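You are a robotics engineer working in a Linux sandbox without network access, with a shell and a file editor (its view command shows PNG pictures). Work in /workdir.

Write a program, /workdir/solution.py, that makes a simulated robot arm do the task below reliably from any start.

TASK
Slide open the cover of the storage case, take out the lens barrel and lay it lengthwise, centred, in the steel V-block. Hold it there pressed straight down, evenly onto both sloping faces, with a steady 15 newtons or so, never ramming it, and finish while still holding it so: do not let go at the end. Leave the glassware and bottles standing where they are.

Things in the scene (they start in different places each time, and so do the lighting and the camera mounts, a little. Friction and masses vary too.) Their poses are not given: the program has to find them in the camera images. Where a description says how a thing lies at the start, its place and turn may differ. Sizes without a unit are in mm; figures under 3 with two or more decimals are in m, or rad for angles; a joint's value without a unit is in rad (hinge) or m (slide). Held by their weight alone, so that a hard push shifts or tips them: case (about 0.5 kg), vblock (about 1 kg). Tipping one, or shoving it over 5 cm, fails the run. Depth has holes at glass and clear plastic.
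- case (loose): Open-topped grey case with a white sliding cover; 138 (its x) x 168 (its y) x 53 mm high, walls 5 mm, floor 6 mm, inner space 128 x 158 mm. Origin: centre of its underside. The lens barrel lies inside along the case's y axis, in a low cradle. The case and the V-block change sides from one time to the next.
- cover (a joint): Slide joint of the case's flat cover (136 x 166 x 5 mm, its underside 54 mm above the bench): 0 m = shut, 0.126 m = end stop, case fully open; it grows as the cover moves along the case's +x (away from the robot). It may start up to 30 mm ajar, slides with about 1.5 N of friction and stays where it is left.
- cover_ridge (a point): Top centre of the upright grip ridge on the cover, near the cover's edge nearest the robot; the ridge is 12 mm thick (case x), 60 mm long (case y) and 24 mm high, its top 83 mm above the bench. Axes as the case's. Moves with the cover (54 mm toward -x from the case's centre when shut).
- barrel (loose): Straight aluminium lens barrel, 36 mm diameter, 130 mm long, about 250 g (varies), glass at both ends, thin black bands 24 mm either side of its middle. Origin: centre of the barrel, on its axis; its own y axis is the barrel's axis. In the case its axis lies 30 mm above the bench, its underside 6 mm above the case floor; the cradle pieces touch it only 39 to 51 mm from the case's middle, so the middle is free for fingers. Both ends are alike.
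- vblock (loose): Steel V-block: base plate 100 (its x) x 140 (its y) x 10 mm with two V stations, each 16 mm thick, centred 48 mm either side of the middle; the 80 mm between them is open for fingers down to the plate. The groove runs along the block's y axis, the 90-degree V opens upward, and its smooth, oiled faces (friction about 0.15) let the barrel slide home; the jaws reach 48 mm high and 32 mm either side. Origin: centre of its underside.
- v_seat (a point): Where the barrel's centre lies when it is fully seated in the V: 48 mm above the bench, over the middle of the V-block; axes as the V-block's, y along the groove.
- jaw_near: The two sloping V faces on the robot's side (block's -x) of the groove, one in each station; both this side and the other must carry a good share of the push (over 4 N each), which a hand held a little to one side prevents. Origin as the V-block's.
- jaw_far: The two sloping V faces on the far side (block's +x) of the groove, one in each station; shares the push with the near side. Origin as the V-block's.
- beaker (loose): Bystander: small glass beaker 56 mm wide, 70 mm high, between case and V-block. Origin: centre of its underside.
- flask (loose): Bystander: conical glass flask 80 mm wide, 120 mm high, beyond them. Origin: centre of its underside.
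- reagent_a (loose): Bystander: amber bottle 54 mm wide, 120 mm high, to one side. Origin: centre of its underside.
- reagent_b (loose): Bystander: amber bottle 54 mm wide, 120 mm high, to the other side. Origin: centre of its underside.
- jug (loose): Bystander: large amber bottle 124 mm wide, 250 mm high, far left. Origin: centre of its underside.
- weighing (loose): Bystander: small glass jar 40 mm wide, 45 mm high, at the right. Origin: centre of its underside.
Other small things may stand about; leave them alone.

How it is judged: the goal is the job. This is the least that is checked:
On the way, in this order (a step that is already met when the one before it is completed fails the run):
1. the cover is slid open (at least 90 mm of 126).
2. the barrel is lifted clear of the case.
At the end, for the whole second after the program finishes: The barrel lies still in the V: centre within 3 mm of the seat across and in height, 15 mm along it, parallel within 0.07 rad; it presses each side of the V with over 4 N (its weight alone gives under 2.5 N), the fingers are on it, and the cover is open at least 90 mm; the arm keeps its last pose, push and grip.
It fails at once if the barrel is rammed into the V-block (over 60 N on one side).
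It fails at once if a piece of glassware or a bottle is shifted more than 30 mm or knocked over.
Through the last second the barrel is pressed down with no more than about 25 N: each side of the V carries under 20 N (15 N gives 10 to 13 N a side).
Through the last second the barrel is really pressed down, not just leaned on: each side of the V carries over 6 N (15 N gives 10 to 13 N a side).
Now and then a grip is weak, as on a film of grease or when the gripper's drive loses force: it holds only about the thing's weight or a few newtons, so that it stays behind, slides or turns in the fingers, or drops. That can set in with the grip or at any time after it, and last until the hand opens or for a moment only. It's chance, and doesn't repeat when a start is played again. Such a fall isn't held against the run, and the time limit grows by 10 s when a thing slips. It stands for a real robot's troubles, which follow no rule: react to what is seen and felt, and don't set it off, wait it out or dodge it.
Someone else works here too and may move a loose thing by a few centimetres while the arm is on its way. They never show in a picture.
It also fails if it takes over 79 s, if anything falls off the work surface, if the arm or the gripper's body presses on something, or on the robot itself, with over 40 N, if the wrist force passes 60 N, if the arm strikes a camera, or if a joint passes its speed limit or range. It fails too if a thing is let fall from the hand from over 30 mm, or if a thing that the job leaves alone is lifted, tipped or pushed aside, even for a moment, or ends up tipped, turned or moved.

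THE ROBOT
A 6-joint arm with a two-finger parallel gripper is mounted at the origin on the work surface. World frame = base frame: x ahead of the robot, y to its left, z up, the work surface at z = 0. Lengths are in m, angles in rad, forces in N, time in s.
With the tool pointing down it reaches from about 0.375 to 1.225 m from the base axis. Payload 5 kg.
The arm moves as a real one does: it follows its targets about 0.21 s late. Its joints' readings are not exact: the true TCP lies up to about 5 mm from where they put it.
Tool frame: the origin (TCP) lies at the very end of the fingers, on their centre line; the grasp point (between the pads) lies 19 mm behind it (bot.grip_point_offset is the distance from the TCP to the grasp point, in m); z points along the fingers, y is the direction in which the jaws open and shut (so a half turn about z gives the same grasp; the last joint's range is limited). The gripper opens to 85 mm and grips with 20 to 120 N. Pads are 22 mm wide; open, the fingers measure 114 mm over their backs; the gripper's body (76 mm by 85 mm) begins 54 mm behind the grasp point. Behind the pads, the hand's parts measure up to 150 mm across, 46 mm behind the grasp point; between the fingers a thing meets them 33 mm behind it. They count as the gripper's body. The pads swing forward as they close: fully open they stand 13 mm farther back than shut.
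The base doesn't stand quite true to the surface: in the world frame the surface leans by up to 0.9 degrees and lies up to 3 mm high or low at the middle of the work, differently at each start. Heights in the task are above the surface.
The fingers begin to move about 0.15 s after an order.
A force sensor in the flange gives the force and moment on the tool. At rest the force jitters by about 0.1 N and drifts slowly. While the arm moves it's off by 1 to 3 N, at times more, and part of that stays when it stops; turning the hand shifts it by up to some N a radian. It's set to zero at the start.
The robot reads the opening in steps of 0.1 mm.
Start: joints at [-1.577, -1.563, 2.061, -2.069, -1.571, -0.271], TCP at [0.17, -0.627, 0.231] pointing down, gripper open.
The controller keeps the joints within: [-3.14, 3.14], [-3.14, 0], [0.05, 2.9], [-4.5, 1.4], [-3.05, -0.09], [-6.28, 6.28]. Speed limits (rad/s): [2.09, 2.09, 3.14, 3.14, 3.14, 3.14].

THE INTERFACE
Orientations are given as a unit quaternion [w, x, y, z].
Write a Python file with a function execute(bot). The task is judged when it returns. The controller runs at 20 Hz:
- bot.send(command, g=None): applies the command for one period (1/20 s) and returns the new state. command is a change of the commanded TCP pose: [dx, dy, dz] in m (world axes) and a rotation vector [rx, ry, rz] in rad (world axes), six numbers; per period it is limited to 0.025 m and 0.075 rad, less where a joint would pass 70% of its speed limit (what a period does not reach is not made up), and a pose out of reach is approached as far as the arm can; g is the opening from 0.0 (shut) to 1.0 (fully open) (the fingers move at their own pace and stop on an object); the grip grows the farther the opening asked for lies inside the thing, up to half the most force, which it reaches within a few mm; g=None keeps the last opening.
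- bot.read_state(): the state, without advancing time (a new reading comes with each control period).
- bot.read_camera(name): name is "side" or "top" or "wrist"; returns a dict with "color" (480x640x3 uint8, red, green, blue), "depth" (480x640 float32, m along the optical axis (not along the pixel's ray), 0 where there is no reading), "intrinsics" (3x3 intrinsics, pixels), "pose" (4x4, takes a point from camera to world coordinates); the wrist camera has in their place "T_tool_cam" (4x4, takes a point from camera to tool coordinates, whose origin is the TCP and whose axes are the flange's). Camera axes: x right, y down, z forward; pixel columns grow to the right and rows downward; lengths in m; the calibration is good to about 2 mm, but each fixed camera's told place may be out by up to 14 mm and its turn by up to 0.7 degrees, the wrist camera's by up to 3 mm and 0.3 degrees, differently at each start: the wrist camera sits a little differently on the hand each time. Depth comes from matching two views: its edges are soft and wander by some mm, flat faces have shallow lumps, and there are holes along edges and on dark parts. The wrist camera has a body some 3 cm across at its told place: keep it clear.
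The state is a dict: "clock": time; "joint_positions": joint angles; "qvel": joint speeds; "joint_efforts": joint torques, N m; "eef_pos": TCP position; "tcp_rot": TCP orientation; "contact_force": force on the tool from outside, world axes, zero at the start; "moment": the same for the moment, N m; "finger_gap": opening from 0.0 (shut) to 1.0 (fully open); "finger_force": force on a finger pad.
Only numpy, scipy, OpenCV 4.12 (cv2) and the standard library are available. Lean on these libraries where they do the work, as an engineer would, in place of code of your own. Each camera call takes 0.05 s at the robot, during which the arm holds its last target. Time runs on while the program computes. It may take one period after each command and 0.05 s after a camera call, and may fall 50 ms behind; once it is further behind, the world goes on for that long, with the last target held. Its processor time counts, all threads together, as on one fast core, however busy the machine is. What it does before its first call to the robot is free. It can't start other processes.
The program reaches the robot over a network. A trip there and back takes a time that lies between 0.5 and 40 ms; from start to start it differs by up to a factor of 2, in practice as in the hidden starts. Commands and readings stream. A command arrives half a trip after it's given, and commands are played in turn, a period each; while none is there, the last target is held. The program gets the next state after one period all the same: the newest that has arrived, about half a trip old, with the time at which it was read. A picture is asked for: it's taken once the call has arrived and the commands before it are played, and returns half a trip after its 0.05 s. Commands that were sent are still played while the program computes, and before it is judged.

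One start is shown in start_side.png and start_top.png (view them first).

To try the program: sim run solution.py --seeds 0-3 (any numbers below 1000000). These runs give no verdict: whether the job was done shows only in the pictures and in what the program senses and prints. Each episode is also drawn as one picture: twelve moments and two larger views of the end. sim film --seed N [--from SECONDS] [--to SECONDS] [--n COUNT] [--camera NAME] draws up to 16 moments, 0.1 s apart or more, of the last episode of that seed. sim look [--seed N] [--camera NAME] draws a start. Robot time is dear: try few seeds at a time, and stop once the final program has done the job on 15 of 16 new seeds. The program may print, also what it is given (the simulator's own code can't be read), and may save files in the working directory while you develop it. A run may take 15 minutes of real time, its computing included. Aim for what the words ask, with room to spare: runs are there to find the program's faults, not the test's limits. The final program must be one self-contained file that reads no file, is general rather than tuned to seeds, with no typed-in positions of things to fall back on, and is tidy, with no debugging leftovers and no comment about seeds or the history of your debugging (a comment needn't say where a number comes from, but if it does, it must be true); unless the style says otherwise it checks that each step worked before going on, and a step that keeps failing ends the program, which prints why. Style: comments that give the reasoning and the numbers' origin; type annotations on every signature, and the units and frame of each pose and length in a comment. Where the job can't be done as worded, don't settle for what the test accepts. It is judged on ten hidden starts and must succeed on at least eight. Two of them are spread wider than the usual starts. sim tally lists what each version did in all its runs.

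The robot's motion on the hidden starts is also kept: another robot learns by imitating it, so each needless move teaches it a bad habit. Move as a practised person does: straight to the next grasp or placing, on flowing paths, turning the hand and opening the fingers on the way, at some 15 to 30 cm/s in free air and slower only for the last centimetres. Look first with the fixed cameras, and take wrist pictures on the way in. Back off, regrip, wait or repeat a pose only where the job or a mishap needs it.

View /workdir/start_side.png

View /workdir/start_top.png

```bash
cd /workdir; ls -la; sim --help; sim run --help; sim look --help; nproc; python3 -c "import sys,scipy,cv2;print(sys.version,scipy.__version__)"; python3 -c "import matplotlib"
```

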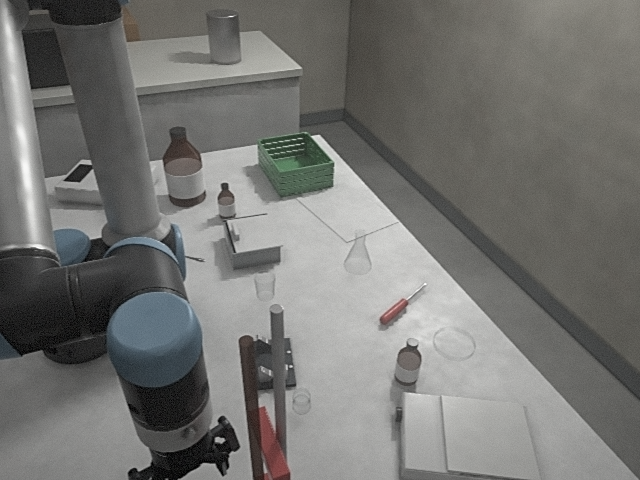

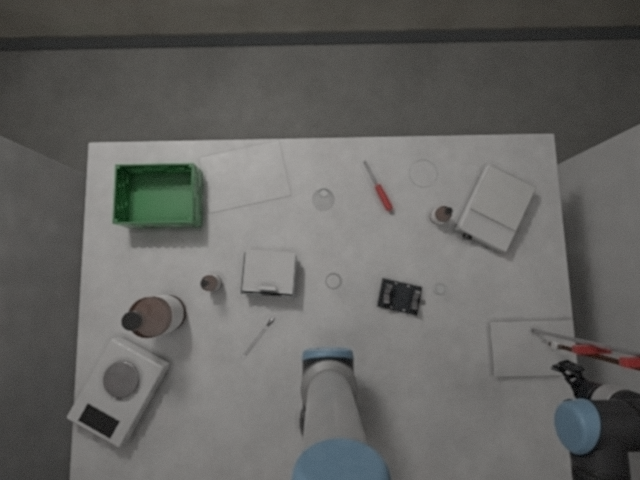

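```text
total 800
drwxr-xr-x  3 agent agent   4096 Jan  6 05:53 .
drwxr-xr-x 23 root  root    4096 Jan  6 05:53 ..
drwxr-xr-x  2 agent agent   4096 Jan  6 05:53 pics
-rw-r--r--  1 agent agent 447264 Jan  1  1970 start_side.png
-rw-r--r--  1 agent agent 352568 Jan  1  1970 start_top.png
usage: sim [-h] {run,look,film,tally} ...

positional arguments:
  {run,look,film,tally}

options:
  -h, --help            show this help message and exit
usage: sim run [-h] [--seeds SEEDS] [--film] program

positional arguments:
  program

options:
  -h, --help     show this help message and exit
  --seeds SEEDS
  --film
usage: sim look [-h] [--seed SEED] [--camera CAMERA]

options:
  -h, --help       show this help message and exit
  --seed SEED
  --camera CAMERA
4
3.13.15 (main, Aug  5 2026, 12:25:43) [GCC 15.3.0] 1.16.1
Traceback (most recent call last):
  File "<string>", line 1, in <module>
    import matplotlib
ModuleNotFoundError: No module named 'matplotlib'
```

```bash
cd /workdir; mkdir -p d; cat > probe.py <<'E'
import numpy as np, pickle, glob
def execute(bot):
    s=bot.read_state(); print(s, bot.grip_point_offset, [a for a in dir(bot) if a[0]!='_'])
    o={c:bot.read_camera(c) for c in ('top','side','wrist')}
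    o['s']=s
    n=len(glob.glob('d/p*.pkl'))
    pickle.dump(o,open(f'd/p{n}.pkl','wb'))
    for c in ('top','side','wrist'):
        print(c,{k:np.round(v,3).tolist() for k,v in o[c].items() if k not in('color','depth')})
E
sim run probe.py --seeds 0-5; ls d pics; sim tally
```

```text
seed 0: ran (1.52 s)
  peaks (forces smoothed over 0.04 s; joint_speed as a share of its limit): {'wrist_N': 0.03, 'joint_speed': 0.0}
  printed:
    {'clock': 0.0, 'joint_positions': array([-1.57700163, -1.56330071,  2.06120296, -2.06879932, -1.57079985,
           -0.27100422]), 'qvel': array([ 1.15436246e-03, -6.98183959e-04, -1.99780737e-03, -1.50174318e-03,
           -1.61542772e-03, -6.22292631e-06]), 'joint_efforts': array([-2.39698694e-01, -4.14133439e+01, -4.15615268e+01, -4.13776867e+00,
           -8.28096987e-04,  6.70192286e-03]), 'eef_pos': array([ 0.17010929, -0.62736444,  0.23134467]), 'tcp_rot': array([ 4.12627423e-05,  7.94265445e-01, -6.07570901e-01,  2.89509957e-05]), 'contact_force': array([0., 0., 0.]), 'moment': array([-4.86391981e-05, -6.84369056e-04,  4.13981959e-04]), 'finger_force': 0.0, 'finger_gap': 1.0003747072599531} 0.0187 ['Unreachable', 'grip_point_offset', 'read_camera', 'read_state', 'send']
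    top {'intrinsics': [[352.797, 0.0, 318.786], [0.0, 352.797, 240.578], [0.0, 0.0, 1.0]], 'pose': [[-0.013, -0.993, 0.115, 0.482], [-1.0, 0.014, 0.005, 0.007], [-0.007, -0.114, -0.993, 1.216], [0.0, 0.0, 0.0, 1.0]]}
    side {'intrinsics': [[514.717, 0.0, 314.983], [0.0, 514.717, 252.526], [0.0, 0.0, 1.0]], 'pose': [[0.933, -0.221, 0.285, 0.204], [-0.36, -0.565, 0.742, -1.031], [-0.003, -0.795, -0.607, 0.931], [0.0, 0.0, 0.0, 1.0]]}
    wrist {'intrinsics': [[446.524, 0.0, 317.636], [0.0, 446.524, 235.353], [0.0, 0.0, 1.0]], 'T_tool_cam': [[0.0, -0.957, -0.291, 0.074], [1.0, 0.0, 0.001, -0.026], [-0.001, -0.291, 0.957, -0.143], [0.0, 0.0, 0.0, 1.0]]}
seed 1: ran (1.5 s)
  peaks (forces smoothed over 0.04 s; joint_speed as a share of its limit): {'wrist_N': 0.02, 'joint_speed': 0.0}
  printed:
    {'clock': 0.0, 'joint_positions': array([-1.57699971, -1.56329894,  2.06120021, -2.06880125, -1.57079932,
           -0.27099908]), 'qvel': array([-0.00013935,  0.00074877, -0.0021589 , -0.00017358,  0.00302471,
            0.00187127]), 'joint_efforts': array([ 5.82674567e-01, -4.21206061e+01, -4.13429808e+01, -4.11590145e+00,
            4.29520883e-02,  1.56035948e-02]), 'eef_pos': array([ 0.17011063, -0.6273663 ,  0.2313455 ]), 'tcp_rot': array([ 4.22600184e-05,  7.94264466e-01, -6.07572181e-01,  3.00393534e-05]), 'contact_force': array([0., 0., 0.]), 'moment': array([0.00793223, 0.00528785, 0.00298895]), 'finger_force': 0.0, 'finger_gap': 1.0003747072599531} 0.0187 ['Unreachable', 'grip_point_offset', 'read_camera', 'read_state', 'send']
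    top {'intrinsics': [[352.797, 0.0, 318.786], [0.0, 352.797, 240.578], [0.0, 0.0, 1.0]], 'pose': [[-0.02, -0.993, 0.112, 0.47], [-1.0, 0.021, 0.005, 0.032], [-0.007, -0.112, -0.994, 1.23], [0.0, 0.0, 0.0, 1.0]]}
    side {'intrinsics': [[514.717, 0.0, 314.983], [0.0, 514.717, 252.526], [0.0, 0.0, 1.0]], 'pose': [[0.923, -0.267, 0.279, 0.215], [-0.384, -0.569, 0.727, -1.009], [-0.035, -0.778, -0.627, 0.958], [0.0, 0.0, 0.0, 1.0]]}
    wrist {'intrinsics': [[446.524, 0.0, 317.636], [0.0, 446.524, 235.353], [0.0, 0.0, 1.0]], 'T_tool_cam': [[0.0, -0.957, -0.291, 0.074], [1.0, 0.0, 0.001, -0.026], [-0.001, -0.291, 0.957, -0.143], [0.0, 0.0, 0.0, 1.0]]}
seed 2: ran (1.49 s)
  peaks (forces smoothed over 0.04 s; joint_speed as a share of its limit): {'wrist_N': 0.03, 'joint_speed': 0.0}
  printed:
    {'clock': 0.0, 'joint_positions': array([-1.57699698, -1.56329878,  2.06120144, -2.06879955, -1.57080134,
           -0.27099753]), 'qvel': array([-0.00077707, -0.00107926,  0.00145512,  0.00043275,  0.00107322,
           -0.00179929]), 'joint_efforts': array([-4.30480751e-01, -4.12954020e+01, -4.16076230e+01, -4.14232516e+00,
           -5.15829025e-03, -1.20772374e-02]), 'eef_pos': array([ 0.17011177, -0.62736466,  0.23134444]), 'tcp_rot': array([ 4.16356418e-05,  7.94264827e-01, -6.07571710e-01,  2.83019590e-05]), 'contact_force': array([0., 0., 0.]), 'moment': array([-0.00012177,  0.00115238,  0.000869  ]), 'finger_force': 0.0, 'finger_gap': 1.0003747072599531} 0.0187 ['Unreachable', 'grip_point_offset', 'read_camera', 'read_state', 'send']
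    top {'intrinsics': [[352.797, 0.0, 318.786], [0.0, 352.797, 240.578], [0.0, 0.0, 1.0]], 'pose': [[0.013, -0.992, 0.126, 0.469], [-1.0, -0.015, -0.012, 0.031], [0.014, -0.126, -0.992, 1.242], [0.0, 0.0, 0.0, 1.0]]}
    side {'intrinsics': [[514.717, 0.0, 314.983], [0.0, 514.717, 252.526], [0.0, 0.0, 1.0]], 'pose': [[0.926, -0.225, 0.302, 0.199], [-0.377, -0.579, 0.723, -1.011], [0.012, -0.784, -0.621, 0.963], [0.0, 0.0, 0.0, 1.0]]}
    wrist {'intrinsics': [[446.524, 0.0, 317.636], [0.0, 446.524, 235.353], [0.0, 0.0, 1.0]], 'T_tool_cam': [[0.0, -0.957, -0.291, 0.074], [1.0, 0.0, 0.001, -0.026], [-0.001, -0.291, 0.957, -0.143], [0.0, 0.0, 0.0, 1.0]]}
seed 3: ran (1.5 s)
  peaks (forces smoothed over 0.04 s; joint_speed as a share of its limit): {'wrist_N': 0.02, 'joint_speed': 0.0}
  printed:
    {'clock': 0.0, 'joint_positions': array([-1.57699888, -1.56329916,  2.06119953, -2.06879992, -1.57079657,
           -0.27099995]), 'qvel': array([-1.39570995e-03,  1.09552974e-03, -2.95646563e-05,  1.34041677e-03,
           -6.73633450e-04, -9.87448482e-04]), 'joint_efforts': array([-7.58773951e-01, -4.17651410e+01, -4.14740821e+01, -4.11065668e+00,
           -2.25222225e-02, -2.42184146e-03]), 'eef_pos': array([ 0.17011195, -0.62736616,  0.23134591]), 'tcp_rot': array([ 4.12635558e-05,  7.94264984e-01, -6.07571504e-01,  3.10054773e-05]), 'contact_force': array([0., 0., 0.]), 'moment': array([-0.0062446 ,  0.00097808,  0.00476042]), 'finger_force': 0.0, 'finger_gap': 1.0003747072599531} 0.0187 ['Unreachable', 'grip_point_offset', 'read_camera', 'read_state', 'send']
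    top {'intrinsics': [[352.797, 0.0, 318.786], [0.0, 352.797, 240.578], [0.0, 0.0, 1.0]], 'pose': [[0.024, -0.994, 0.105, 0.466], [-1.0, -0.023, 0.01, 0.022], [-0.008, -0.105, -0.994, 1.238], [0.0, 0.0, 0.0, 1.0]]}
    side {'intrinsics': [[514.717, 0.0, 314.983], [0.0, 514.717, 252.526], [0.0, 0.0, 1.0]], 'pose': [[0.926, -0.212, 0.312, 0.169], [-0.377, -0.576, 0.725, -0.995], [0.026, -0.789, -0.614, 0.928], [0.0, 0.0, 0.0, 1.0]]}
    wrist {'intrinsics': [[446.524, 0.0, 317.636], [0.0, 446.524, 235.353], [0.0, 0.0, 1.0]], 'T_tool_cam': [[0.0, -0.957, -0.291, 0.074], [1.0, 0.0, 0.001, -0.026], [-0.001, -0.291, 0.957, -0.143], [0.0, 0.0, 0.0, 1.0]]}
seed 4: ran (1.49 s)
  peaks (forces smoothed over 0.04 s; joint_speed as a share of its limit): {'wrist_N': 0.03, 'joint_speed': 0.0}
  printed:
    {'clock': 0.0, 'joint_positions': array([-1.57699902, -1.56329876,  2.06120114, -2.06879833, -1.57079865,
           -0.27100036]), 'qvel': array([-6.81465919e-04,  4.22550521e-04, -1.80743525e-03, -8.19231446e-05,
           -2.79776191e-03,  5.55920245e-04]), 'joint_efforts': array([ 4.81618595e-01, -4.22843070e+01, -4.13180210e+01, -4.10865591e+00,
            3.10771800e-03, -9.15079852e-03]), 'eef_pos': array([ 0.17011127, -0.62736483,  0.23134447]), 'tcp_rot': array([ 4.04562094e-05,  7.94265064e-01, -6.07571400e-01,  2.90923884e-05]), 'contact_force': array([0., 0., 0.]), 'moment': array([ 0.00110774, -0.00207185,  0.00969524]), 'finger_force': 0.0, 'finger_gap': 1.0003747072599531} 0.0187 ['Unreachable', 'grip_point_offset', 'read_camera', 'read_state', 'send']
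    top {'intrinsics': [[352.797, 0.0, 318.786], [0.0, 352.797, 240.578], [0.0, 0.0, 1.0]], 'pose': [[0.007, -0.993, 0.118, 0.468], [-1.0, -0.005, 0.014, 0.02], [-0.013, -0.118, -0.993, 1.232], [0.0, 0.0, 0.0, 1.0]]}
    side {'intrinsics': [[514.717, 0.0, 314.983], [0.0, 514.717, 252.526], [0.0, 0.0, 1.0]], 'pose': [[0.945, -0.214, 0.248, 0.227], [-0.328, -0.589, 0.739, -1.037], [-0.012, -0.779, -0.627, 0.976], [0.0, 0.0, 0.0, 1.0]]}
    wrist {'intrinsics': [[446.524, 0.0, 317.636], [0.0, 446.524, 235.353], [0.0, 0.0, 1.0]], 'T_tool_cam': [[0.0, -0.957, -0.291, 0.074], [1.0, 0.0, 0.001, -0.026], [-0.001, -0.291, 0.957, -0.143], [0.0, 0.0, 0.0, 1.0]]}
seed 5: ran (1.49 s)
  peaks (forces smoothed over 0.04 s; joint_speed as a share of its limit): {'wrist_N': 0.02, 'joint_speed': 0.0}
  printed:
    {'clock': 0.0, 'joint_positions': array([-1.57699873, -1.56330092,  2.06120042, -2.06880292, -1.57079842,
           -0.27100272]), 'qvel': array([ 0.00083955,  0.00277262, -0.00133324, -0.00208015,  0.00069163,
           -0.00020646]), 'joint_efforts': array([-3.91574529e-01, -4.11545248e+01, -4.16831991e+01, -4.13299278e+00,
           -1.87872171e-02,  7.91681629e-03]), 'eef_pos': array([ 0.17011151, -0.62736641,  0.23134681]), 'tcp_rot': array([ 4.33621472e-05,  7.94265871e-01, -6.07570345e-01,  3.14329554e-05]), 'contact_force': array([0., 0., 0.]), 'moment': array([-0.00933061, -0.00328168, -0.00079603]), 'finger_force': 0.0, 'finger_gap': 1.0003747072599531} 0.0187 ['Unreachable', 'grip_point_offset', 'read_camera', 'read_state', 'send']
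    top {'intrinsics': [[352.797, 0.0, 318.786], [0.0, 352.797, 240.578], [0.0, 0.0, 1.0]], 'pose': [[-0.022, -0.994, 0.112, 0.469], [-1.0, 0.021, -0.007, 0.024], [0.004, -0.112, -0.994, 1.217], [0.0, 0.0, 0.0, 1.0]]}
    side {'intrinsics': [[514.717, 0.0, 314.983], [0.0, 514.717, 252.526], [0.0, 0.0, 1.0]], 'pose': [[0.922, -0.25, 0.294, 0.182], [-0.385, -0.544, 0.745, -1.026], [-0.026, -0.801, -0.599, 0.948], [0.0, 0.0, 0.0, 1.0]]}
    wrist {'intrinsics': [[446.524, 0.0, 317.636], [0.0, 446.524, 235.353], [0.0, 0.0, 1.0]], 'T_tool_cam': [[0.0, -0.957, -0.291, 0.074], [1.0, 0.0, 0.001, -0.026], [-0.001, -0.291, 0.957, -0.143], [0.0, 0.0, 0.0, 1.0]]}
6 run
d:
p0.pkl
p1.pkl
p2.pkl
p3.pkl
p4.pkl
p5.pkl

pics:
version 1, probe.py: 6 runs, on seeds 0-5; peak wrist force 0 N, highest fall 0 mm, largest shift of a thing to be left alone 0 mm
The program as it stands hasn't run.
```

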